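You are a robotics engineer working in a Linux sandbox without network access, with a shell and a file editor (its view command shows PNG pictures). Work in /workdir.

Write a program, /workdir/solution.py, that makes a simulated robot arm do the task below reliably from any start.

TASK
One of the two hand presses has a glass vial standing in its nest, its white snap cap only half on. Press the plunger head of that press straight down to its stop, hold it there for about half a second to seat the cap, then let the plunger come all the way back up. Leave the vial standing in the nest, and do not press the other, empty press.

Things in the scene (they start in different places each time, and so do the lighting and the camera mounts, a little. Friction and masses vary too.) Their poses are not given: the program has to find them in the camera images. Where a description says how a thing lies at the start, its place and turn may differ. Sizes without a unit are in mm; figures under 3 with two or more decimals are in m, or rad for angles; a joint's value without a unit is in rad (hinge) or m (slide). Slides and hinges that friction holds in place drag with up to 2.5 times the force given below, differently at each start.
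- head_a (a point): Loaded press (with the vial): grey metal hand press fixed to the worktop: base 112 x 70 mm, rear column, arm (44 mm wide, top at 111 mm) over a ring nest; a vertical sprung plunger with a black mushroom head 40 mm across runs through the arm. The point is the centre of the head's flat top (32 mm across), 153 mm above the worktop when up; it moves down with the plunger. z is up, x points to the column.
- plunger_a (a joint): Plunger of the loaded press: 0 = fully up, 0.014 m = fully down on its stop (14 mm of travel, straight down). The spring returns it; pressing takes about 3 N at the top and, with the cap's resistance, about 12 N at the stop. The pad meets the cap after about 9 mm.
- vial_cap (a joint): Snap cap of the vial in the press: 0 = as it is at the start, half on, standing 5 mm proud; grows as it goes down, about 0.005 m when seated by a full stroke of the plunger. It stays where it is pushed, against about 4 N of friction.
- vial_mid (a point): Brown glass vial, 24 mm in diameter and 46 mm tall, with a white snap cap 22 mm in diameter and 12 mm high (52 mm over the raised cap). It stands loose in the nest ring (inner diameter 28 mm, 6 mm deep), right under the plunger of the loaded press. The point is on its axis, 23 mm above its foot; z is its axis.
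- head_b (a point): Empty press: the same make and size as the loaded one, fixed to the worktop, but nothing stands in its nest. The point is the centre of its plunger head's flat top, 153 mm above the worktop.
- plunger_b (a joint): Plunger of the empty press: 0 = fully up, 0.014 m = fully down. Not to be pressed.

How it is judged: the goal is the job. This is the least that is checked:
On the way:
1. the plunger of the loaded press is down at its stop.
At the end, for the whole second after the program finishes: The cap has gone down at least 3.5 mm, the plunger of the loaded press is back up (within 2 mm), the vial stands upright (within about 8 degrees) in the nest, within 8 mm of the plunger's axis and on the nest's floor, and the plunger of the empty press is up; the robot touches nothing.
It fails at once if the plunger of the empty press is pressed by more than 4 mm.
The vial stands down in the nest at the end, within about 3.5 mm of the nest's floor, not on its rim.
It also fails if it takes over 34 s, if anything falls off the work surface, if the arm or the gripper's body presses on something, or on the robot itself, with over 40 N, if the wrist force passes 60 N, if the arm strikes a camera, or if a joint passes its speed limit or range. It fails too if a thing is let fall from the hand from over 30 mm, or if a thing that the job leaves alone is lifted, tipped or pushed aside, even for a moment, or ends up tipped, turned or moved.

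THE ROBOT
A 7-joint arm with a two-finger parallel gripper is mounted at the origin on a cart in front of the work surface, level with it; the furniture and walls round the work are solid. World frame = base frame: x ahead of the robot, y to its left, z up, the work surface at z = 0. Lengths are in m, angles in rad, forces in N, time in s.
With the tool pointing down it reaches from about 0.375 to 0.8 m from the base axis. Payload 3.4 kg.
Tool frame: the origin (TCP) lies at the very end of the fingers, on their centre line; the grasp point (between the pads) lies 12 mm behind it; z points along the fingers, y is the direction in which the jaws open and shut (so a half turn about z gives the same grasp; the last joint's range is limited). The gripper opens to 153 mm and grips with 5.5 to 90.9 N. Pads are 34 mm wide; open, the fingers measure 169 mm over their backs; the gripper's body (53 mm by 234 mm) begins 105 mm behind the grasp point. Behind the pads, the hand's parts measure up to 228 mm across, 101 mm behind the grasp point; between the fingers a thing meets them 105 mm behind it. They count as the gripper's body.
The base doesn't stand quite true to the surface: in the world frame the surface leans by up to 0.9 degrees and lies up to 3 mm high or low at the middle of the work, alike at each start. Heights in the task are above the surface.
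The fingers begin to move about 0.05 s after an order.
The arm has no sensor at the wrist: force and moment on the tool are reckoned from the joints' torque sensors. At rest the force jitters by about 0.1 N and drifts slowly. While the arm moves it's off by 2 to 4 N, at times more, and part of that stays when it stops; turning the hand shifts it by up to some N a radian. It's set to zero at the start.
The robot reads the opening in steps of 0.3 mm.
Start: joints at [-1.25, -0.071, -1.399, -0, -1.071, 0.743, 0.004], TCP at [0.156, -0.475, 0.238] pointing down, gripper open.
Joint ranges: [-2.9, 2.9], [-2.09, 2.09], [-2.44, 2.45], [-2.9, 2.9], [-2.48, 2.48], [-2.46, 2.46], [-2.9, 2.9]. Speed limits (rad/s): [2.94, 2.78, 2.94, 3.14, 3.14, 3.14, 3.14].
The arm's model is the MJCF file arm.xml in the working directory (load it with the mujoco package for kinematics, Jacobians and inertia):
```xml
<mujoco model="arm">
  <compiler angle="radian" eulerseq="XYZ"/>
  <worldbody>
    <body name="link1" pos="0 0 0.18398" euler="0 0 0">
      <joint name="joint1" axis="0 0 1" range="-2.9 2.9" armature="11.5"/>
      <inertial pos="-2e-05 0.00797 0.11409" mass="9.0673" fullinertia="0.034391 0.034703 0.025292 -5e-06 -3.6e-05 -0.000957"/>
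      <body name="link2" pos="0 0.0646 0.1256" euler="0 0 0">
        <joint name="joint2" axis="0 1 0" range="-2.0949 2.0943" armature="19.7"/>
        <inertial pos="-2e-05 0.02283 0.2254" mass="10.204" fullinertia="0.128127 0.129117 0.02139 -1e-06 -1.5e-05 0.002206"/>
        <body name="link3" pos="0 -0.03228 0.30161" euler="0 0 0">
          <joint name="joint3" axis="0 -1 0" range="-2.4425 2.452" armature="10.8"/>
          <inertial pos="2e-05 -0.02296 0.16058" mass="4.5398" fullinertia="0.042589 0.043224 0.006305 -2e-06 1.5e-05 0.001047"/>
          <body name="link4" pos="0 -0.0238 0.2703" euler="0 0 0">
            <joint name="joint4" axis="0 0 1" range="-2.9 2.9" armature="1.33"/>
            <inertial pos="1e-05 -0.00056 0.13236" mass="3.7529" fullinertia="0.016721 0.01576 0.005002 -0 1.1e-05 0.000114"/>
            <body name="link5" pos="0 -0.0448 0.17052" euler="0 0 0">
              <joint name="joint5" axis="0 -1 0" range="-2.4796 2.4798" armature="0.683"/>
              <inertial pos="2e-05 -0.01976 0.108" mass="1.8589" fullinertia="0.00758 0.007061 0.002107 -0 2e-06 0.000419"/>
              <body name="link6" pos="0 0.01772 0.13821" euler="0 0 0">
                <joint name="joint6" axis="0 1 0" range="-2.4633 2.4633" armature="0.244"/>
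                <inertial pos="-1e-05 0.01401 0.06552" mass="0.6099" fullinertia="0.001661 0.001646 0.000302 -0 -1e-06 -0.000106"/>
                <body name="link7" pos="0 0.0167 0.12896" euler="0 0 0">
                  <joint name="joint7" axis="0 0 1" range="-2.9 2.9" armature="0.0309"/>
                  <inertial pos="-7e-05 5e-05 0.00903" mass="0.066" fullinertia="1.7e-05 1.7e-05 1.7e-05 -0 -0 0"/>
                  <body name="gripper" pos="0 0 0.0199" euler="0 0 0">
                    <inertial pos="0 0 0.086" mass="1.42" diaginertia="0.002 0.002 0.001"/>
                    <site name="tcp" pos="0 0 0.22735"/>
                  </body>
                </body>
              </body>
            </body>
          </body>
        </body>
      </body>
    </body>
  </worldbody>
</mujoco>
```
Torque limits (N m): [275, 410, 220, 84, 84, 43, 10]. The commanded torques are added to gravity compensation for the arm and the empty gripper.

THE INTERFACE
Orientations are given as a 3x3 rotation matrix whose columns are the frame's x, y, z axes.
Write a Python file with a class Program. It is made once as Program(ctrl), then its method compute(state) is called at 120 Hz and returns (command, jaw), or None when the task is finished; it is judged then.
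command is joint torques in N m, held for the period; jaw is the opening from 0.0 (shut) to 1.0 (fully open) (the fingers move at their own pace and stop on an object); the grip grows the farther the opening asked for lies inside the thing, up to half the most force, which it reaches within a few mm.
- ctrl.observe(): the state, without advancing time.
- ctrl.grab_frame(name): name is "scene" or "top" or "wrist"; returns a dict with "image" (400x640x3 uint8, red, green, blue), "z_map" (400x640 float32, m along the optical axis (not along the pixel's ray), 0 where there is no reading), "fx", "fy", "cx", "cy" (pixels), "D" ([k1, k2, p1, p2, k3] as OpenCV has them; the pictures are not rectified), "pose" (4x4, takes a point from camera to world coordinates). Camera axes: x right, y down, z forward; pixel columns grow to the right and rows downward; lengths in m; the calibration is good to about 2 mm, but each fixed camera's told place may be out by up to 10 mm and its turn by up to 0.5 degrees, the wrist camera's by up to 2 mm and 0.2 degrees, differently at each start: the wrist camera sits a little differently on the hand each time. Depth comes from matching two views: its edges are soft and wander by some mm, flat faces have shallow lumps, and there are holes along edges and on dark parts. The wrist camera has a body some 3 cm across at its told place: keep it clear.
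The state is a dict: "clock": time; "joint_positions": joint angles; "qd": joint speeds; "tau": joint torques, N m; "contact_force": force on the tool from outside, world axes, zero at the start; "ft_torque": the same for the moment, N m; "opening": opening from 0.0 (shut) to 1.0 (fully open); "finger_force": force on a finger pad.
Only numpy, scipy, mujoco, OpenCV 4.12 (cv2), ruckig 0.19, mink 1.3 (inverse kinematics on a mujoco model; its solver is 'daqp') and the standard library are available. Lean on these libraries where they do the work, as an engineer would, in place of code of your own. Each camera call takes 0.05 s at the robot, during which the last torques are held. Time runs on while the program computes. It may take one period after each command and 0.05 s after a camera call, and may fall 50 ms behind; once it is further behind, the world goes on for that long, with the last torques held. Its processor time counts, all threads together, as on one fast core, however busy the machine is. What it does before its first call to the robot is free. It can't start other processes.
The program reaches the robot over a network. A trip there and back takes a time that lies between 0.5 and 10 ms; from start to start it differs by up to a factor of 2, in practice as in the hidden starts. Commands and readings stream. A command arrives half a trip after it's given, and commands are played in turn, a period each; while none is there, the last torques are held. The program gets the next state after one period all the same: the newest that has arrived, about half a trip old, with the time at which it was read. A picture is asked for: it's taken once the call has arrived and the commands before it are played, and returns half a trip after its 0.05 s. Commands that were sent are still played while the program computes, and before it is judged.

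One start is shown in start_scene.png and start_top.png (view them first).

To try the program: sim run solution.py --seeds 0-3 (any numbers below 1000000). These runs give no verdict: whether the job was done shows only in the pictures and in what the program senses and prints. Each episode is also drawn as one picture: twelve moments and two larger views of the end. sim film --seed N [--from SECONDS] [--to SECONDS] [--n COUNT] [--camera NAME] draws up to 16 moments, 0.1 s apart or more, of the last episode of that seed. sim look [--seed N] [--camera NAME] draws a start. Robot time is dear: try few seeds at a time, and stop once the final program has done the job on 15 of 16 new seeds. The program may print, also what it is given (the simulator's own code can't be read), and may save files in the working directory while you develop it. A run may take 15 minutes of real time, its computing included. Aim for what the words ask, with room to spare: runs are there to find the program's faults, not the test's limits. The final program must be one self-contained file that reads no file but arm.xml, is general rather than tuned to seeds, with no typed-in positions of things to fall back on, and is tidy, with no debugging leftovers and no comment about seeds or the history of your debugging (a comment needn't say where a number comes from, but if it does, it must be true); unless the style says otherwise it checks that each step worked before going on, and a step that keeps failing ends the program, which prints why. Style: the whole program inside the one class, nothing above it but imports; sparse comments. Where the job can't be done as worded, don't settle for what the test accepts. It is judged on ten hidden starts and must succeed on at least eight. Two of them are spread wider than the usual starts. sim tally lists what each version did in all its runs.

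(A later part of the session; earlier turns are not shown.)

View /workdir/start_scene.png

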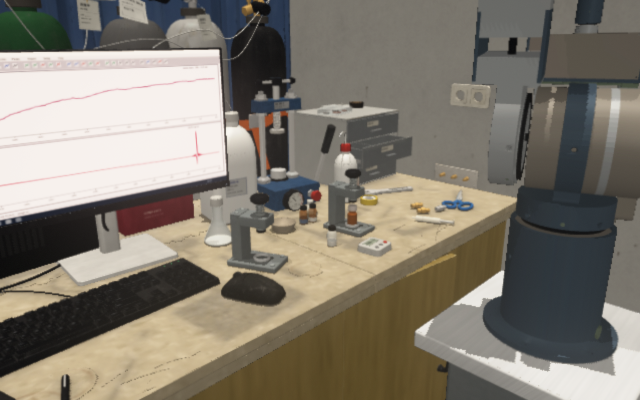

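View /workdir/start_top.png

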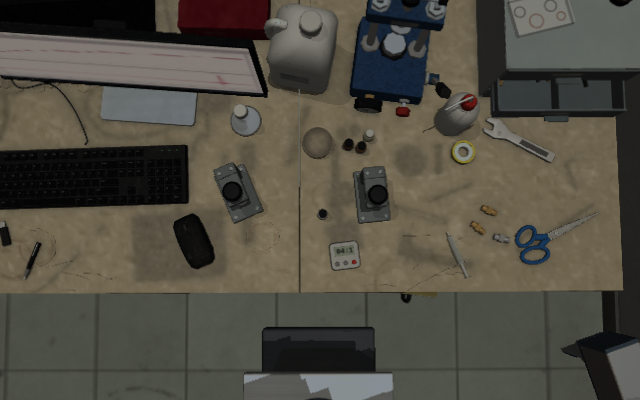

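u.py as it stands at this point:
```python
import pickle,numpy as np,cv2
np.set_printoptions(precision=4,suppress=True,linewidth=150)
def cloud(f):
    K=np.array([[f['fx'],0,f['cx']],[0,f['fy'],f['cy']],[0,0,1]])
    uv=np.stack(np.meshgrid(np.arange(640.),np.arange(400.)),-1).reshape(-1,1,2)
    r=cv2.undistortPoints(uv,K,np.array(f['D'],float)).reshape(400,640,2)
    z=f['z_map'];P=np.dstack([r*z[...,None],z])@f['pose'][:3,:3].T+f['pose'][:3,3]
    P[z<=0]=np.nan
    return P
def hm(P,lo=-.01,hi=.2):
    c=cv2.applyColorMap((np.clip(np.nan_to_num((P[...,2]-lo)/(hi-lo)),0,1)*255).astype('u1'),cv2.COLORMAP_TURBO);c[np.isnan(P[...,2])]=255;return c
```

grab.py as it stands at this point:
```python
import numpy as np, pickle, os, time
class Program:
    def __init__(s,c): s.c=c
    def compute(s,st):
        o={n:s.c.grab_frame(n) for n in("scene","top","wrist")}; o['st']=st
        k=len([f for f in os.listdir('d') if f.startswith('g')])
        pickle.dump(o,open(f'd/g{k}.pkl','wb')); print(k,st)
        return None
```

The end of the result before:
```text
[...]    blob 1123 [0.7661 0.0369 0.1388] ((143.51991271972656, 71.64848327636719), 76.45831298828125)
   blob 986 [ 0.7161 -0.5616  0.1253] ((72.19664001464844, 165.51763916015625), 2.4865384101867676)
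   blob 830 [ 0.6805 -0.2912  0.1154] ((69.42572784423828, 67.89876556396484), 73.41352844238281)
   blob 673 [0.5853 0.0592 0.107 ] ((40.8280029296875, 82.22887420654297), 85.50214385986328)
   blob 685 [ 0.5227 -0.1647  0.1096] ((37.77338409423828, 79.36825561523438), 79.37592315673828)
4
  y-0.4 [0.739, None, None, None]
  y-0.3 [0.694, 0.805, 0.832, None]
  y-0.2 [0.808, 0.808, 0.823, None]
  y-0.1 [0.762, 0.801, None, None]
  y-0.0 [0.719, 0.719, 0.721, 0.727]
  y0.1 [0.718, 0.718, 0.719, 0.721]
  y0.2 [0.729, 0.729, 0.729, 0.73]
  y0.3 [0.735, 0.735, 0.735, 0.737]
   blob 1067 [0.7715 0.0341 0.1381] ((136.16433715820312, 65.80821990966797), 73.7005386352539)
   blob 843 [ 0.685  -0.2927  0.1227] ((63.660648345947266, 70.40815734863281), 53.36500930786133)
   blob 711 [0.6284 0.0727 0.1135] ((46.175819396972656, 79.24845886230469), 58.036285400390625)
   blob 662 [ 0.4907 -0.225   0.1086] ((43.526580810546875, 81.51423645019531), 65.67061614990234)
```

```bash
cd /workdir; cat > solution.py <<'E'
import cv2
import mink
import mujoco
import numpy as np
from ruckig import InputParameter, Ruckig, Trajectory


class Program:
    DT = 1 / 120
    JAW = 0.01
    HEAD_Z, ARM_Z, STROKE = 0.153, 0.111, 0.014
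    TRAVEL_Z = 0.225
    HAND_TURN = 2.72  # puts the wrist camera on the robot's side, away from things behind the presses
    PRESS_FORCE, ABORT_FORCE = 26.0, 42.0
    TORQUE_MAX = np.array([275, 410, 220, 84, 84, 43, 10]) * 0.7

    class Failed(Exception):
        pass

    def __init__(self, ctrl):
        self.ctrl = ctrl
        self.model = mujoco.MjModel.from_xml_path("arm.xml")
        self.model.opt.gravity[:] = 0
        self.data = mujoco.MjData(self.model)
        self.config = mink.Configuration(self.model)
        self.tool_task = mink.FrameTask("tcp", "site", position_cost=1.0, orientation_cost=0.5)
        self.posture_task = mink.PostureTask(self.model, cost=1e-3)
        self.limits = [mink.ConfigurationLimit(self.model, min_distance_from_limits=0.08)]
        self.mass = np.zeros((7, 7))
        self.integral = np.zeros(7)
        self.pixels = np.dstack(np.meshgrid(np.arange(640.0), np.arange(400.0)))
        self.steps = self.run()

    def compute(self, state):
        self.state = state
        self.data.qpos[:] = state["joint_positions"]
        self.data.qvel[:] = state["qd"]
        mujoco.mj_forward(self.model, self.data)
        self.tcp = self.data.site_xpos[0].copy()
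        torque = next(self.steps, None)
        return None if torque is None else (torque, self.JAW)

    # Motion

    def servo(self, q, qd=0.0, qdd=0.0):
        self.q_ref = np.array(q)
        mujoco.mj_fullM(self.model, self.mass, self.data.qM)
        error = self.q_ref - self.data.qpos
        self.integral += self.mass @ (1500 * np.clip(error, -0.004, 0.004)) * self.DT
        self.integral = np.clip(self.integral, -0.15 * self.TORQUE_MAX, 0.15 * self.TORQUE_MAX)
        accel = qdd + 400 * error + 32 * (qd - self.data.qvel)
        torque = self.mass @ accel + self.data.qfrc_bias + self.integral
        return np.clip(torque, -self.TORQUE_MAX, self.TORQUE_MAX)

    def hold(self, seconds):
        for _ in range(round(seconds / self.DT)):
            yield self.servo(self.q_ref)

    def hand_yaw(self, position):
        return np.arctan2(position[1], position[0]) + np.pi - self.HAND_TURN

    def solve_ik(self, position, yaw, seed, iterations=40):
        rotation = mink.SO3.from_rpy_radians(np.pi, 0.0, yaw)
        self.tool_task.set_target(mink.SE3.from_rotation_and_translation(rotation, np.asarray(position)))
        self.posture_task.set_target(seed)
        self.config.update(seed)
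        for _ in range(iterations):
            step = mink.solve_ik(self.config, [self.tool_task, self.posture_task], 1.0, "daqp", damping=1e-5, limits=self.limits)
            self.config.integrate_inplace(step / max(1.0, np.abs(step).max() / 0.3), 1.0)
            if np.abs(self.tool_task.compute_error(self.config)).max() < 2e-6:
                break
        if np.abs(self.tool_task.compute_error(self.config)).max() > 2e-3:
            raise self.Failed(f"cannot reach {np.round(position, 3)}")
        return self.config.q
E
cat > ex1.py <<'E'
E
python - <<'E'
import mujoco;print(mujoco.__version__);print(mujoco.mj_fullM.__doc__)
from solution import *
from u import *
import time
p=Program(None)
for pos in([.38,0,.225],[.5,0,.225],[.64,.1,.225],[.64,.1,.139],[.4,.1,.139],[.4,-.3,.139],[.7,.1,.139]):
  for sg in(1,-1):
    az=np.arctan2(pos[1],pos[0]);seed=np.array([az,-0.071,-1.399,0,-1.071,0.743,sg*2.72])
    t=time.time()
    try:print(pos,p.solve_ik(pos,az+np.pi-sg*2.72,seed),time.time()-t)
    except Exception as e:print(repr(e))
E
```

```text
3.10.0
mj_fullM(m: mujoco._structs.MjModel, d: mujoco._structs.MjData, dst: typing.Annotated[numpy.typing.NDArray[numpy.float64], "[m, n]", "flags.writeable", "flags.c_contiguous"]) -> None

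Convert sparse inertia matrix into full (i.e. dense) matrix.

Traceback (most recent call last):
  File "<stdin>", line 5, in <module>
  File "/workdir/solution.py", line 32, in __init__
    self.steps = self.run()
                 ^^^^^^^^
AttributeError: 'Program' object has no attribute 'run'
```

```bash
cd /workdir; python - <<'E'
s=open('solution.py').read()
s=s.replace("mujoco.mj_fullM(self.model, self.mass, self.data.qM)","mujoco.mj_fullM(self.model, self.data, self.mass)")
s=s.replace("HAND_TURN = 2.72","HAND_TURN = -2.72")
s+='''
    def joint_goal(self, position):
        seed = self.home.copy()
        seed[0], seed[6] = np.arctan2(position[1], position[0]), self.HAND_TURN
        return self.solve_ik(position, self.hand_yaw(position), seed)

    def profile(self, start, goal, speed, accel):
        n = len(start)
        request = InputParameter(n)
        request.current_position, request.target_position = list(start), list(goal)
        request.max_velocity, request.max_acceleration = list(speed), list(accel)
        request.max_jerk = [6 * a for a in accel]
        trajectory = Trajectory(n)
        Ruckig(n).calculate(request, trajectory)
        return trajectory

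    def move_joints(self, goal, pace=1.0):
        speed = pace * np.array([0.9, 0.8, 0.8, 1.2, 1.2, 1.2, 1.9])
        trajectory = self.profile(self.q_ref, goal, speed, 2.5 * speed)
        for t in np.arange(0, trajectory.duration + self.DT, self.DT):
            yield self.servo(*map(np.array, trajectory.at_time(min(t, trajectory.duration))))
        yield from self.hold(0.25)

    # Vision

    def grab(self, name):
        frame = self.ctrl.grab_frame(name)
        frame["K"] = np.array([[frame["fx"], 0, frame["cx"]], [0, frame["fy"], frame["cy"]], [0, 0, 1]])
        frame["D"] = np.asarray(frame["D"], float)
        return frame

    def unproject(self, frame, window=np.s_[:, :]):
        pixels = self.pixels[window]
        flat = cv2.undistortPoints(pixels.reshape(-1, 1, 2), frame["K"], frame["D"]).reshape(pixels.shape)
        rays = np.dstack([flat, np.ones(pixels.shape[:2])]) @ frame["pose"][:3, :3].T
        depth = frame["z_map"][window]
        return rays, frame["pose"][:3, 3] + rays * np.where(depth > 0, depth, np.nan)[..., None]

    def fit_worktop(self, points):
        points = points[np.abs(points[..., 2]) < 0.03][::7]
        if len(points) < 200:
            raise self.Failed("the worktop is not in view")
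        design = np.c_[points[:, :2], np.ones(len(points))]
        plane = np.array([0, 0, np.median(points[:, 2])])
        for band in (0.012, 0.007, 0.004, 0.004):
            near = np.abs(design @ plane - points[:, 2]) < band
            plane = np.linalg.lstsq(design[near], points[near, 2], rcond=None)[0]
        return plane

    def find_presses(self, frame):
        """Match a press's outline from above; returns (head xy, direction of the column) for both."""
        rays, points = self.unproject(frame)
        eye = frame["pose"][:3, 3]
        plane = self.fit_worktop(points[np.hypot(points[..., 0] - 0.55, points[..., 1]) < 0.35])
        height = points[..., 2] - points[..., :2] @ plane[:2] - plane[2]
        value = frame["image"].max(axis=2)
        dark = value < 0.4 * np.median(value[np.abs(height) < 0.005])
        head = dark & ~(height < 0.125) & ~(height > 0.175)
        on_heads = eye + rays * ((self.HEAD_Z + plane @ [0.55, 0, 1] - eye[2]) / rays[..., 2:])

        cell, corner, shape = 0.003, np.array([0.25, -0.55]), (200, 367)

        def rasterise(xy):
            index = np.round((xy[:, :2] - corner) / cell).astype(int)
            index = index[((index >= 0) & (index < shape)).all(axis=1)]
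            grid = np.zeros(shape, np.float32)
            grid[index[:, 0], index[:, 1]] = 1
            return grid

        head_map = rasterise(on_heads[head])
        arm_map = rasterise(points[(np.abs(height - self.ARM_Z) < 0.02) & ~dark])
        tall_map = rasterise(points[height > 0.09])

        def share(grid, mask):
            return cv2.filter2D(grid, -1, mask.astype(np.float32) / mask.sum())

        x, y = np.mgrid[-28:29, -28:29] * cell
        radius = np.hypot(x, y)
        disc = share(head_map, radius < 0.019)
        yaws = np.radians(np.arange(-180, 180, 10))
        scores = []
        for yaw in yaws:
            along, across = x * np.cos(yaw) + y * np.sin(yaw), y * np.cos(yaw) - x * np.sin(yaw)
            outside = np.maximum(np.abs(along - 0.019) - 0.041, np.abs(across) - 0.022)
            arm = share(arm_map, (outside < 0) & (along > 0.024))
            free = 1 - share(tall_map, (outside > 0.006) & (outside < 0.018))
            scores.append(disc * arm * free**2)
        best, turn = np.max(scores, axis=0), np.argmax(scores, axis=0)
        presses = []
        for _ in range(2):
            i, j = np.unravel_index(best.argmax(), shape)
            if best[i, j] < 0.2:
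                return None
            presses.append((corner + cell * np.array([i, j]), yaws[turn[i, j]]))
            print('score',best[i,j])
            best[max(i - 22, 0):i + 23, max(j - 22, 0):j + 23] = 0
        print('third',best.max())
        return presses

    def run(self):
        yield None
'''
open('solution.py','w').write(s)
E
python - <<'E'
from solution import *
from u import *
import time
p=Program(None);p.home=np.array([0,-0.071,-1.399,0,-1.071,0.743,0])
for pos in([.38,0,.225],[.5,0,.225],[.64,.1,.225],[.64,.1,.139],[.4,.1,.139],[.4,-.3,.139],[.7,.1,.139]):
    t=time.time()
    try:print(pos,p.joint_goal(pos),time.time()-t)
    except Exception as e:print(repr(e))
class C:
    def grab_frame(s,n):return o[n]
p.ctrl=C()
for k in range(5):
    o=pickle.load(open(f'd/g{k}.pkl','rb'));t=time.time();print(p.find_presses(p.grab('top')),time.time()-t)
E
```

```text
[0.38, 0, 0.225] [ 0.0049 -0.4185 -1.6943  0.     -1.2414  0.6244 -2.7151] 0.0202333927154541
[0.5, 0, 0.225] [ 0.0037 -0.0721 -1.4265  0.     -1.0666  0.7206 -2.7163] 0.0010323524475097656
[0.64, 0.1, 0.225] [ 0.1579  0.3592 -1.0012 -0.     -0.853   0.9282 -2.7171] 0.015241384506225586
[0.64, 0.1, 0.139] [ 0.1579  0.3738 -1.1451  0.     -0.8406  0.7822 -2.7171] 0.015750885009765625
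[0.4, 0.1, 0.139] [ 0.2495 -0.3202 -1.8012  0.     -1.1445  0.5162 -2.7155] 0.01621222496032715
[0.4, -0.3, 0.139] [-0.6398 -0.0563 -1.5827  0.     -1.0279  0.5872 -2.7163] 0.0013270378112792969
[0.7, 0.1, 0.139] [ 0.1445  0.5565 -0.9341 -0.     -0.7496  0.9013 -2.7174] 0.015323877334594727
score 0.8833333
score 0.85885334
third 0.089274034
[(array([0.529, 0.119]), np.float64(0.0)), (array([ 0.553, -0.169]), np.float64(0.6981317007977318))] 0.8146505355834961
score 0.8193711
score 0.8071409
third 0.10836172
[(array([ 0.427, -0.157]), np.float64(0.3490658503988659)), (array([0.52 , 0.152]), np.float64(-0.17453292519943295))] 0.6896555423736572
score 0.87627906
score 0.83238584
third 0.1334766
[(array([0.583, 0.125]), np.float64(-0.17453292519943295)), (array([ 0.526, -0.148]), np.float64(0.0))] 0.7100310325622559
score 0.8888889
score 0.7869767
third 0.11980929
[(array([0.565, 0.059]), np.float64(0.0)), (array([ 0.505, -0.163]), np.float64(-0.17453292519943295))] 0.6908736228942871
score 0.92420816
score 0.89896965
third 0.10073436
[(array([0.613, 0.086]), np.float64(-0.5235987755982988)), (array([ 0.472, -0.217]), np.float64(-0.5235987755982988))] 0.7029602527618408
```

```bash
cd /workdir; python - <<'E'
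s=open('solution.py').read()
s=s.replace("< 2e-6","< 3e-5").replace("points[(np.abs(height - self.ARM_Z) < 0.02) & ~dark]","points[np.abs(height - self.ARM_Z) < 0.02]")
s=s[:s.index("    def run(self)")]
s+='''    def tool_rotation(self, position):
        return mink.SO3.from_rpy_radians(np.pi, 0.0, self.hand_yaw(position)).as_matrix()

    def side_view(self, xy, yaw):
        """A TCP position from which the wrist camera sees under the press's arm, past fingers and column."""
        nest, options = np.array([*xy, 0.035]), []
        for reach in np.arange(0.39, 0.5, 0.025):
            for turn in np.arctan2(xy[1], xy[0]) + np.arange(-0.8, 0.81, 0.05):
                tcp = np.array([reach * np.cos(turn), reach * np.sin(turn), self.TRAVEL_Z])
                rotation = self.tool_rotation(tcp)
                sight = nest - tcp - rotation @ self.hand_eye[:3, 3]
                u, v, w = (rotation @ self.hand_eye[:3, :3]).T @ sight
                if 0.3 < abs(u / w) < 0.8 and -0.4 < v / w < 0.17:
                    distance = np.hypot(*sight[:2])
                    off_front = np.arccos(np.clip(sight[:2] @ [np.cos(yaw), np.sin(yaw)] / distance, -1, 1))
                    options.append((abs(distance - 0.26) + 0.1 * max(off_front - 0.9, 0) + 0.03 * abs(turn), tcp))
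        if not options:
            raise self.Failed("no view into the nest")
        return min(options, key=lambda option: option[0])[1]

    def head_view(self, xy):
        return np.array([*xy, self.TRAVEL_Z]) + self.tool_rotation(xy) @ [0, 0.055, 0]

    def run(self):
        import pickle,os
        self.home = self.q_ref = np.array(self.state["joint_positions"])
        tool = np.eye(4)
        tool[:3, :3], tool[:3, 3] = self.data.site_xmat[0].reshape(3, 3), self.tcp
        self.hand_eye = np.linalg.inv(tool) @ self.grab("wrist")["pose"]
        top=self.grab("top")
        presses = self.find_presses(top)
        presses.sort(key=lambda p:p[0][1])
        out=dict(presses=presses,side=[],head=[],top=top)
        views=[self.joint_goal(self.side_view(*p)) for p in presses]
        heads=[self.joint_goal(self.head_view(p[0])) for p in presses]
        yield from self.hold(0.1)
        for q in views:
            yield from self.move_joints(q)
            print(self.state['clock'],self.tcp,np.round(self.q_ref-self.data.qpos,4),self.state['contact_force'],self.state['opening'])
            out['side'].append(self.grab("wrist"))
        for q in heads:
            yield from self.move_joints(q)
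            print(self.state['clock'],self.tcp,np.round(self.q_ref-self.data.qpos,4),self.state['contact_force'],self.integral.round(2))
            out['head'].append(self.grab("wrist"))
        out['log']=self.log
        pickle.dump(out,open('d/v%d.pkl'%int(abs(top['pose'][0,3])*1e6),'wb'))
'''
s=s.replace("        self.steps = self.run()","        self.steps = self.run();self.log=[]")
s=s.replace("        return None if torque","        if torque is not None: self.log.append(np.r_[state['clock'],self.tcp,state['contact_force'],self.q_ref-self.data.qpos,torque,self.data.qvel])\n        return None if torque")
open('ex1.py','w').write(s)
E
sim run ex1.py --seeds 3-5; ls d pics
```

```text
seed 3: ran (8.47 s, 0.17 s of it while the program computed)
  peaks (forces smoothed over 0.04 s; joint_speed as a share of its limit): {'wrist_N': 1.76, 'joint_speed': 0.6}
  printed:
    score 0.82967764
    score 0.8071409
    third 0.15103035
    2.6333 [ 0.22616454 -0.31772604  0.22500008] [-0.0001  0.0001  0.     -0.0001  0.      0.0001  0.0122] [-2.8933738  -2.36001314 -1.83576648] 0.010712884238064095
    4.3417 [ 0.38098704 -0.08334606  0.22498382] [-0.0001  0.      0.0001 -0.0001  0.      0.0001  0.0027] [-1.23581319 -1.49230768 -1.94230229] 0.010712884238064095
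    5.5083 [ 0.38860021 -0.19637023  0.2249888 ] [ 0.0001 -0.0001 -0.     -0.0001 -0.0001  0.0001 -0.0003] [-0.0973975  -1.35548726 -3.29151123] [-3.24  4.27  2.05 -0.82  0.85  0.53  0.11]
    7.1167 [0.51245718 0.09759751 0.22497203] [-0.0002 -0.0001  0.      0.     -0.0001 -0.0001 -0.001 ] [-1.68197192 -2.62664023 -1.14807853] [ 3.2   4.51  2.18 -0.83  0.86  0.55  0.05]
seed 4: ran (8.05 s, 0.16 s of it while the program computed)
  peaks (forces smoothed over 0.04 s; joint_speed as a share of its limit): {'wrist_N': 1.86, 'joint_speed': 0.57}
  printed:
    score 0.9007752
    score 0.80930233
    third 0.13949613
    2.6833 [0.48810179 0.043098   0.22500396] [-0.0002  0.      0.     -0.0001  0.      0.      0.0126] [1.97520513 4.64453697 1.11208648] 0.010712884238064095
    4.0083 [ 0.37238569 -0.11570819  0.22497858] [ 0.0002  0.0001  0.0001 -0.0001  0.0002  0.0002  0.0087] [ 5.5967903   5.39327929 -0.03591316] 0.010712884238064095
    5.3333 [ 0.46825797 -0.20386035  0.22501447] [ 0.     -0.0001 -0.0001 -0.0001 -0.0002 -0.0001 -0.0001] [ 4.88609036  5.31716634 -0.50605332] [-3.04  4.57  2.24 -0.78  0.88  0.54  0.11]
    6.6917 [0.54755229 0.00395671 0.22499759] [-0.0002 -0.     -0.     -0.0001 -0.     -0.     -0.0003] [3.00912638 1.44923712 2.13483123] [ 3.24  4.4   2.06 -0.81  0.84  0.54  0.09]
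seed 5: ran (7.82 s, 0.17 s of it while the program computed)
  peaks (forces smoothed over 0.04 s; joint_speed as a share of its limit): {'wrist_N': 2.1, 'joint_speed': 0.6}
  printed:
    score 0.92420816
    score 0.89896965
    third 0.16013354
    2.6333 [ 0.46478708 -0.01426896  0.22500318] [-0.0001  0.      0.     -0.0001  0.      0.0001  0.0122] [ 2.74655714 -3.0209826   1.45494129] 0.010712884238064095
    3.625 [ 0.4342865  -0.0703644   0.22500486] [ 0.0001  0.0001  0.     -0.0001  0.0001  0.      0.0124] [ 2.07942642 -3.99027087 -0.13368362] 0.010712884238064095
    4.9333 [ 0.430616   -0.25326228  0.2249868 ] [ 0.0002 -0.0001 -0.     -0.0001 -0.0001  0.      0.0001] [ 3.29014752 -4.55331688  1.18002325] [-3.21  4.33  2.14 -0.79  0.86  0.54  0.11]
    6.4667 [0.59769625 0.03328524 0.22500202] [-0.0002 -0.0001 -0.0001 -0.     -0.0001 -0.0002 -0.0006] [ 3.47887799 -3.64374117 -0.26163697] [ 3.36  4.74  2.25 -0.83  0.86  0.55  0.09]
seed 3 drawn, picture: /workdir/pics/film_8_3.png
seed 4 drawn, picture: /workdir/pics/film_8_4.png
seed 5 drawn, picture: /workdir/pics/film_8_5.png
3 run
d:
g0.pkl
g1.pkl
g2.pkl
g3.pkl
g4.pkl
v378871.pkl
v403296.pkl
v404743.pkl

pics:
film_8_3.png
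film_8_4.png
film_8_5.png
look_1.png
look_10.png
look_11.png
look_12.png
look_13.png
look_2.png
look_3.png
look_4.png
look_5.png
look_6.png
look_7.png
look_8.png
look_9.png
```

```bash
cd /workdir; python - <<'E'
from u import *
import glob
R=[];R2=[]
for g in sorted(glob.glob('d/v*')):
    o=pickle.load(open(g,'rb'))
    R.append(np.hstack([f['image'][:300,:,::-1] for f in o['side']]));R.append(np.hstack([f['image'][:300,:,::-1] for f in o['head']]))
    def crop(f,p,r):
        c=np.linalg.inv(f['pose'])@np.r_[p,1];u=int(f['fx']*c[0]/c[2]+f['cx']);v=int(f['fy']*c[1]/c[2]+f['cy'])
        w=np.s_[v-r:v+r,u-r:u+r]
        return cv2.resize(np.vstack([f['image'][w][...,::-1],hm(cloud(f))[w]]),(360,720),interpolation=0)
    R2.append(np.hstack([crop(f,np.r_[p[0],.05],45) for f,p in zip(o['side'],o['presses'])]+[crop(f,np.r_[p[0],.153],45) for f,p in zip(o['head'],o['presses'])]))
cv2.imwrite('m1.png',np.vstack(R));cv2.imwrite('m2.png',np.vstack(R2))
E
```

View /workdir/m1.png

View /workdir/m2.png

View /workdir/pics/film_8_5.png

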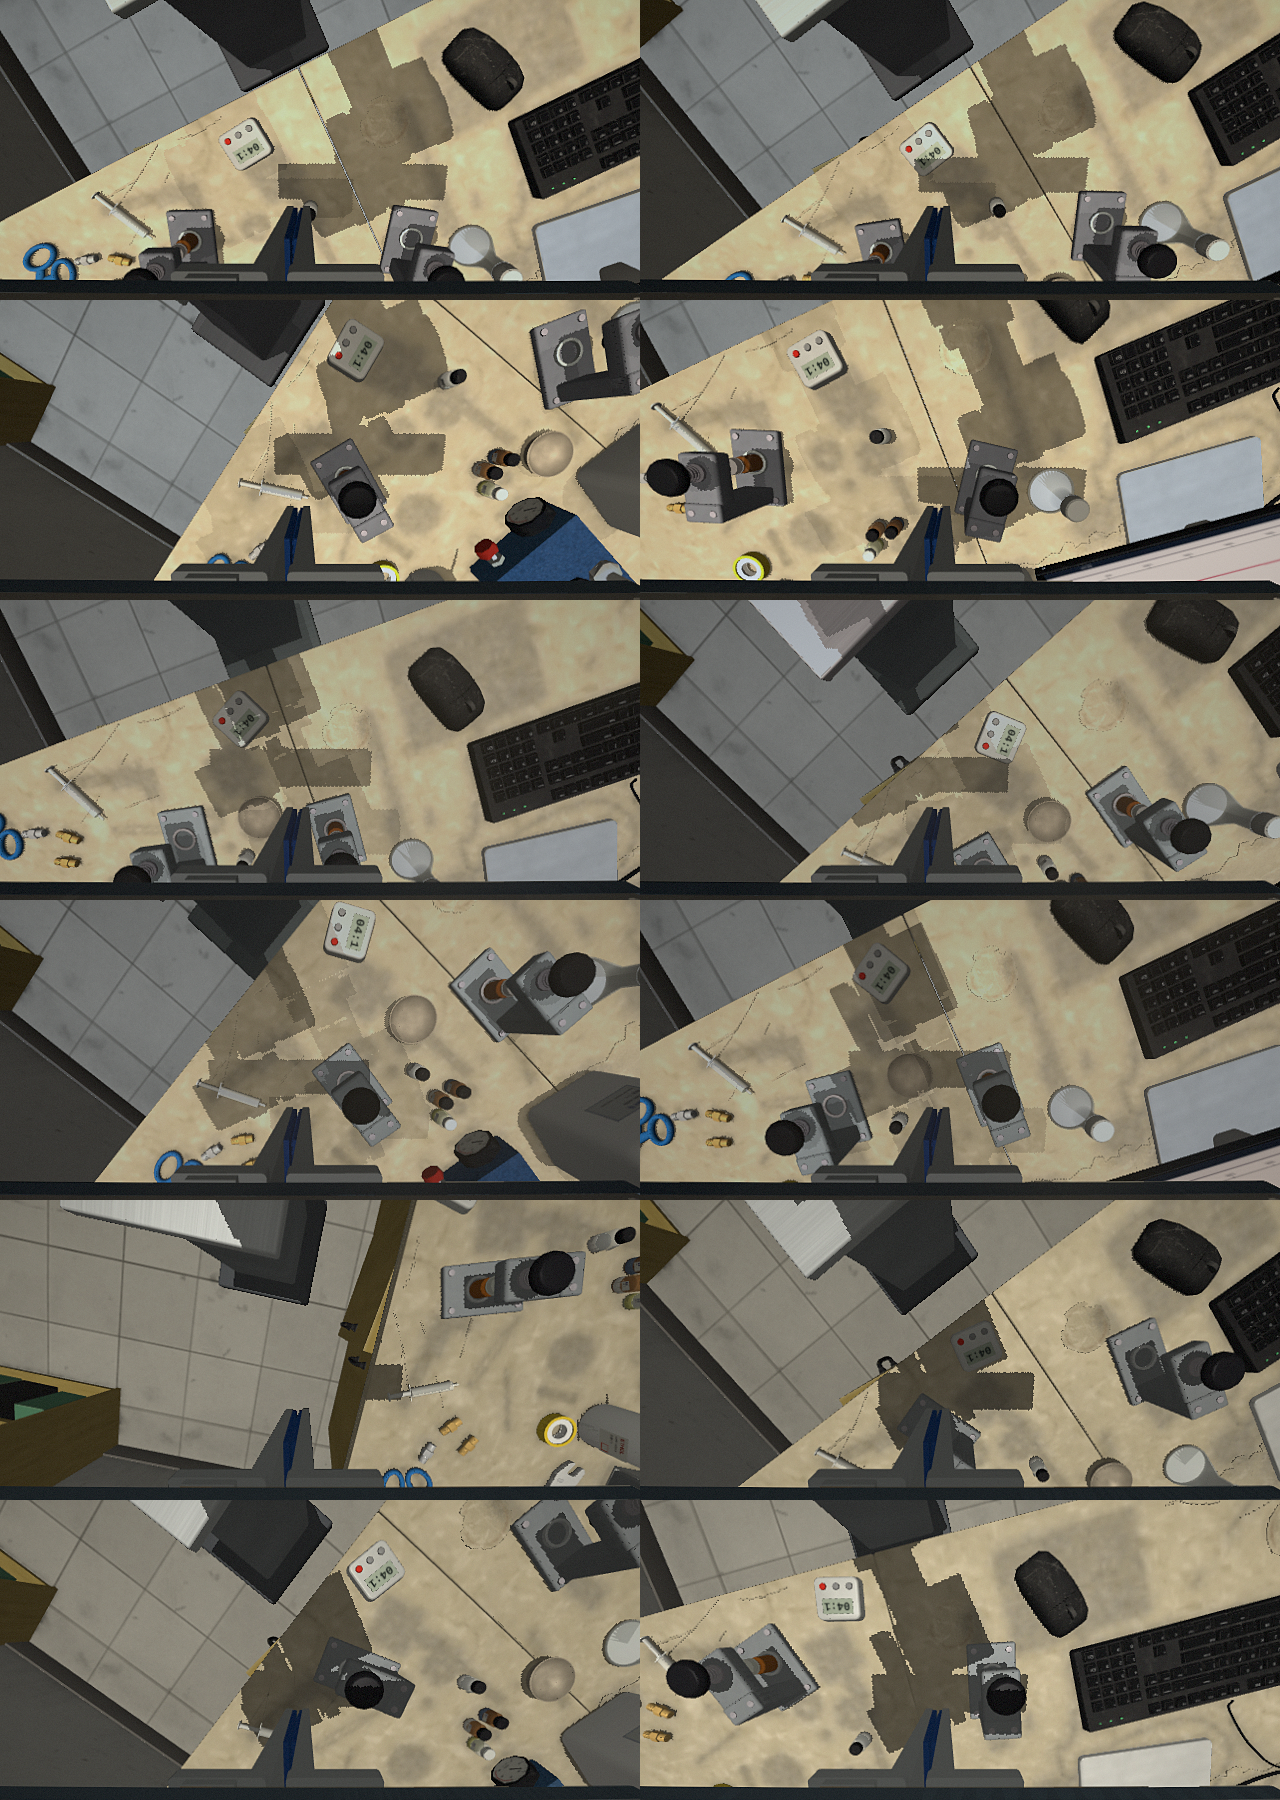

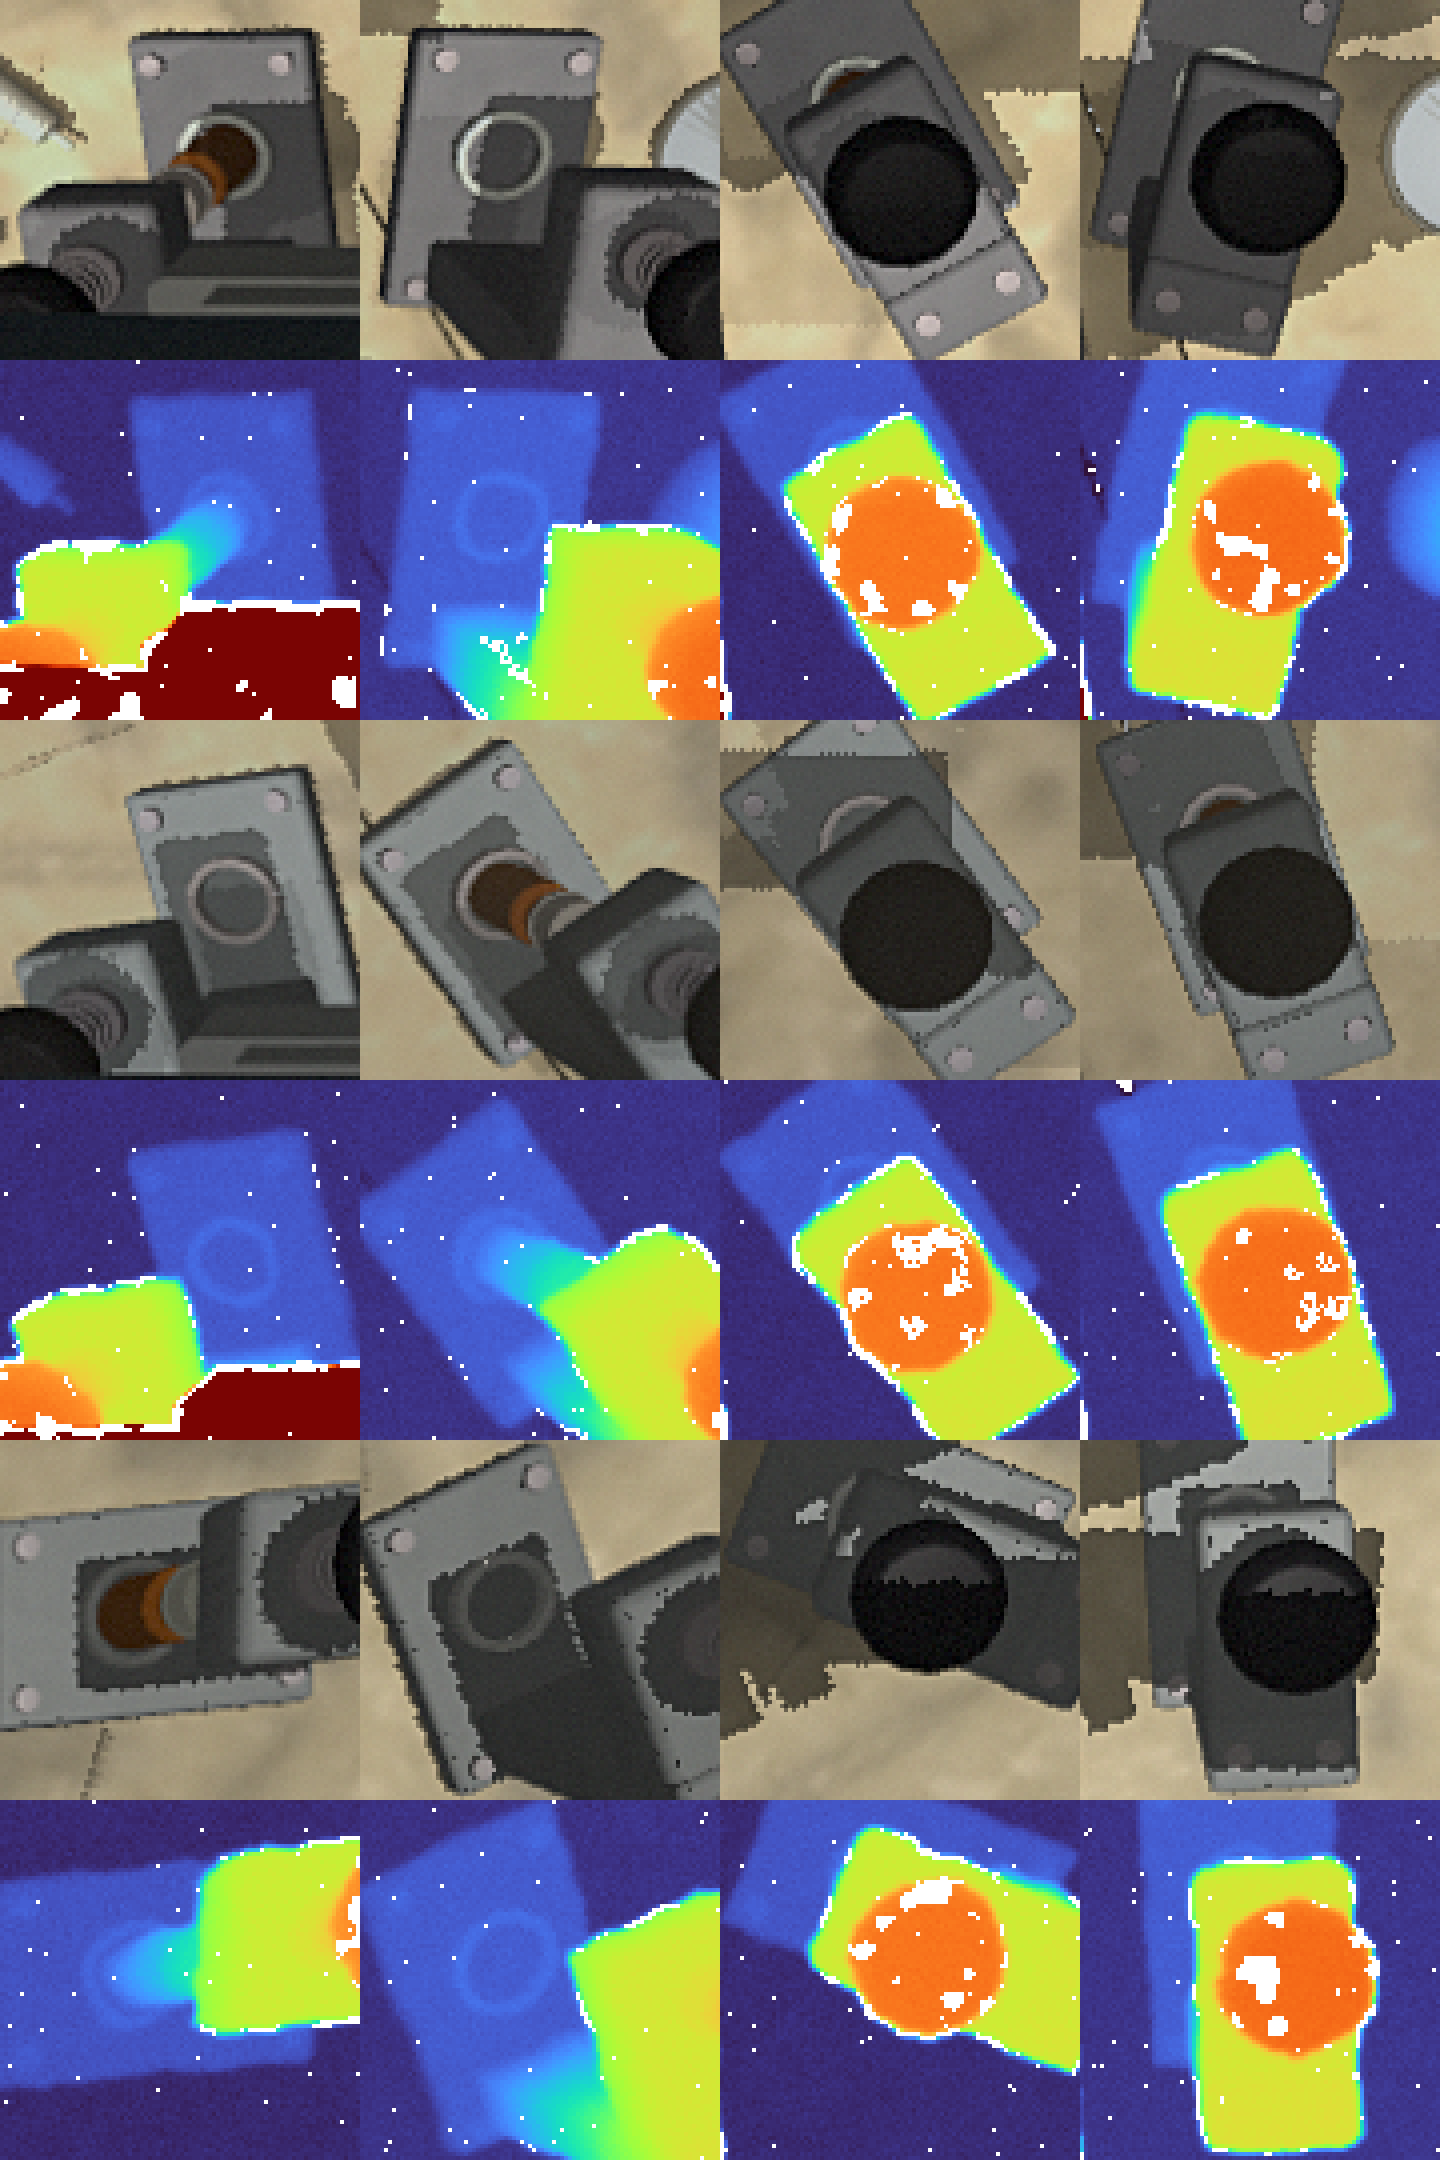

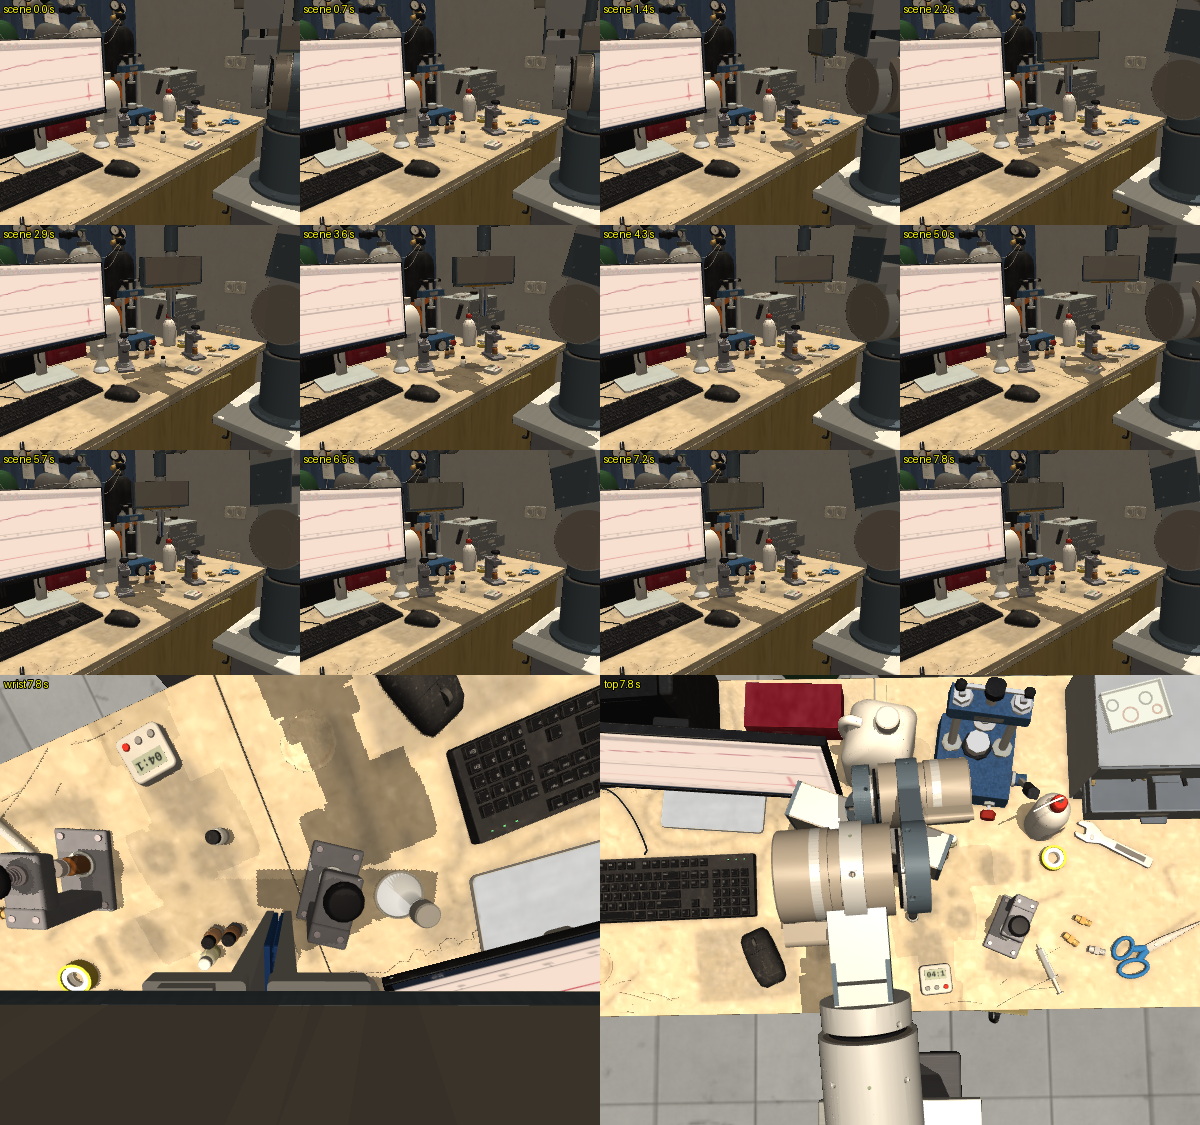

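```bash
cd /workdir; python - <<'E'
s=open('ex1.py').read()
s=s[:s.index("    def run(self)")]
s=s.replace(";self.log=[]","")
s="\n".join(l for l in s.split("\n") if "self.log" not in l and "print('" not in l)
s=s.replace("HAND_TURN = -2.72","HAND_TURN = -2.8")
s=s.replace("Ruckig, Trajectory","Ruckig, Synchronization, Trajectory")
s=s.replace("        trajectory = Trajectory(n)","        request.synchronization = Synchronization.Phase\n        trajectory = Trajectory(n)")
s=s.replace("PRESS_FORCE, ABORT_FORCE = 26.0, 42.0","PRESS_FORCE, ABORT_FORCE = 27.0, 38.0\n    FRICTION = np.array([2.6, 3.6, 1.7, 0.65, 0.7, 0.45, 0.08])")
s=s.replace("self.data.qfrc_bias + self.integral","self.data.qfrc_bias + self.integral + self.FRICTION * np.tanh(qd / 0.005)")
s+='''    def surroundings(self, xy):
        """Colours, rays, points and heights above the worktop around a press, from the wrist camera."""
        frame = self.grab("wrist")
        x, y, z = np.linalg.solve(frame["pose"], [*xy, 0.08, 1])[:3]
        u, v = int(frame["fx"] * x / z + frame["cx"]), int(frame["fy"] * y / z + frame["cy"])
        window = np.s_[max(v - 90, 0):v + 90, max(u - 110, 0):u + 110]
        rays, points = self.unproject(frame, window)
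        plane = self.fit_worktop(points)
        height = points[..., 2] - points[..., :2] @ plane[:2] - plane[2]
        return frame["image"][window], frame["pose"][:3, 3], rays, points, height

    def measure_head(self, xy):
        """The centre of the head's top and its height over the press's arm, or None."""
        image, eye, rays, points, height = self.surroundings(xy)
        distance = np.linalg.norm(points[..., :2] - xy, axis=2)
        top = (distance < 0.045) & (np.abs(height - self.HEAD_Z) < 0.02)
        if top.sum() < 150:
            return None
        level = np.median(points[top][:, 2])
        on_rim = (eye + rays * ((level - 0.005 - eye[2]) / rays[..., 2:]))[..., :2]
        value = image.max(axis=2)
        disc = top | (np.isnan(height) & (value < 1.4 * np.median(value[top]) + 4))
        centre = np.median(on_rim[top], axis=0)
        for _ in range(5):
            inside = disc & (np.linalg.norm(on_rim - centre, axis=2) < 0.024)
            centre = on_rim[inside].mean(axis=0)
        radius = np.linalg.norm(on_rim - centre, axis=2)
        distance = np.linalg.norm(points[..., :2] - centre, axis=2)
        flat = top & (distance < 0.014)
        arm = (np.abs(height - self.ARM_Z) < 0.008) & (distance > 0.025) & (distance < 0.05)
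        if disc[radius < 0.017].mean() < 0.8 or flat.sum() < 40 or arm.sum() < 40:
            return None
        head = np.array([*centre, np.median(points[flat][:, 2])])
        return head, np.median(height[flat]) - np.median(height[arm])

    def sees_vial(self, head):
        image, _, _, points, height = self.surroundings(head[:2])
        hue, saturation, _ = cv2.split(cv2.cvtColor(image, cv2.COLOR_RGB2HSV))
        brown = ((hue < 25) | (hue > 172)) & (saturation > 130)
        standing = (np.linalg.norm(points[..., :2] - head[:2], axis=2) < 0.018) & (height > 0.024) & (height < 0.06)
        print('vial',standing.sum(),(brown&standing).sum())
        return (brown & standing).sum() >= 20

    # The job

    def look_at_head(self, xy):
        yield from self.move_joints(self.joint_goal(self.head_view(xy)))
        for _ in range(3):
            seen = self.measure_head(xy)
            if seen:
                return seen
            yield from self.hold(0.2)
        raise self.Failed("the wrist camera cannot make out the plunger head")

    def look_for_vial(self, head, yaw):
        yield from self.move_joints(self.joint_goal(self.side_view(head[:2], yaw)))
        for _ in range(2):
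            if self.sees_vial(head):
                return True
            yield from self.hold(0.1)
        return False

    def stroke(self, head, force):
        """Press until the plunger stands still under the force, hold, release; returns the travel."""
        start, deepest = 0.015, -self.STROKE - 0.012
        yield from self.move_joints(self.joint_goal(head + [0, 0, start]), pace=0.5)
        knots, postures = np.linspace(start, deepest, 4), [self.q_ref]
        for z in knots[1:]:
            postures.append(self.solve_ik(head + [0, 0, z], self.hand_yaw(head), postures[-1]))
        line = CubicSpline(knots[::-1], postures[::-1])

        z, speed, held, idle, trace = start, 0.0, 0.0, [], []
        deadline = self.state["clock"] + 5
        while held < 0.4 and z > deepest and self.state["clock"] < deadline:
            if z > start - 0.007:
                idle.append(self.state["contact_force"][2])
            load = self.state["contact_force"][2] - np.median(idle[-20:])
            trace.append((self.tcp[2], load))
            if load > self.ABORT_FORCE:
                break
            held = held + self.DT if load > force - 4 else 0.0
            speed += np.clip(min(0.0008 * (load - force), 0.01) - speed, -0.002, 0.002)
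            speed = max(speed, -0.016)
            z += speed * self.DT
            yield self.servo(line(z), line(z, 1) * speed)
        bottom = self.tcp[2]

        rise = self.profile([z], [start], [0.03], [0.3])
        for t in np.arange(0, rise.duration, self.DT):
            (z,), (speed,), _ = rise.at_time(t)
            yield self.servo(line(z), line(z, 1) * speed)
        yield from self.hold(0.05)
        if held < 0.4:
            return 0.0
        touch = min(z for z, load in trace if load < 1.5)
        print('touch-head',touch-head[2],'bottom-head',bottom-head[2])
        return touch - bottom

    def job(self):
        self.home = self.q_ref = np.array(self.state["joint_positions"])
        tool = np.eye(4)
        tool[:3, :3], tool[:3, 3] = self.data.site_xmat[0].reshape(3, 3), self.tcp
        self.hand_eye = np.linalg.solve(tool, self.grab("wrist")["pose"])

        for _ in range(3):
            presses = self.find_presses(self.grab("top"))
            yield from self.hold(0.1)
            if presses:
                break
        else:
            raise self.Failed("the top camera does not show two presses")

        for xy, yaw in sorted(presses, key=lambda press: press[0][1]):
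            head, raised = yield from self.look_at_head(xy)
            print('head',head,head[:2]-xy,raised)
            if (yield from self.look_for_vial(head, yaw)):
                break
        else:
            raise self.Failed("no vial seen in either press")

        for attempt in range(2):
            yield from self.move_joints(self.joint_goal([*head[:2], self.TRAVEL_Z]))
            travel = yield from self.stroke(head, self.PRESS_FORCE + 4 * attempt)
            head, raised_now = yield from self.look_at_head(head[:2])
            print('after',head,raised_now,travel)
            if travel > self.STROKE - 0.002:
                break
        else:
            raise self.Failed(f"the plunger did not reach its stop ({travel * 1000:.1f} mm of travel)")
        if raised_now < raised - 0.002:
            raise self.Failed("the plunger did not come back up")
        if not (yield from self.look_for_vial(head, yaw)):
            raise self.Failed("the vial is no longer standing in the nest")
        print(f"Done: {travel * 1000:.1f} mm stroke, plunger back up, vial in the nest.")

    def run(self):
        try:
            yield from self.job()
        except self.Failed as reason:
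            print(f"Stopped: {reason}.")
        yield from self.hold(0.2)
'''
s=s.replace("Trajectory\n\n","Trajectory\nfrom scipy.interpolate import CubicSpline\n\n",1)
open('solution.py','w').write(s)
E
cat > dev.txt <<'E'

import pickle
_P=Program
class Program(_P):
    def __init__(s,c):
        super().__init__(c);s.log=[];s.fr=[]
    def grab(s,n):
        f=super().grab(n);s.fr.append((n,f));return f
    def compute(s,st):
        r=super().compute(st)
        if r is None:
            k=int(abs(s.fr[1][1]['pose'][0,3])*1e6);print('id',k)
            pickle.dump(dict(log=np.array(s.log),fr=s.fr),open('d/r%d.pkl'%k,'wb'))
        else: s.log.append(np.r_[st['clock'],s.tcp,st['contact_force'],s.q_ref-s.data.qpos,r[0],s.data.qvel,s.data.qpos])
        return r
E
cat solution.py dev.txt > dev.py; sim run dev.py --seeds 5-6
```

```text
seed 5: ran (14.22 s, 0.17 s of it while the program computed)
  peaks (forces smoothed over 0.04 s; joint_speed as a share of its limit): {'wrist_N': 28.37, 'joint_speed': 0.6}
  printed:
    head [ 0.47452889 -0.22051744  0.1507304 ] [ 0.00252889 -0.00351744] 0.04071805419941121
    vial 258 164
    touch-head -0.00013735594393060602 bottom-head -0.014377011134573348
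    after [ 0.47468046 -0.22039865  0.150689  ] 0.04062533761735798 0.014239655190642742
    vial 265 128
    Done: 14.2 mm stroke, plunger back up, vial in the nest.
    id 378871
seed 6: ran (17.27 s, 0.23 s of it while the program computed)
  peaks (forces smoothed over 0.04 s; joint_speed as a share of its limit): {'wrist_N': 26.91, 'joint_speed': 0.6}
  printed:
    head [ 0.49507696 -0.08662239  0.15307277] [0.00207696 0.00137761] 0.04073526470454475
    vial 8 0
    vial 9 0
    head [0.50771929 0.10222352 0.15460296] [0.00271929 0.00422352] 0.04089538559939676
    vial 318 204
    touch-head -0.0008186854107574693 bottom-head -0.01580024314505804
    after [0.5075294  0.10202847 0.15455759] 0.0408753222483834 0.014981557734300571
    vial 347 174
    Done: 15.0 mm stroke, plunger back up, vial in the nest.
    id 384870
seed 5 drawn, picture: /workdir/pics/film_10_5.png
seed 6 drawn, picture: /workdir/pics/film_10_6.png
2 run
```

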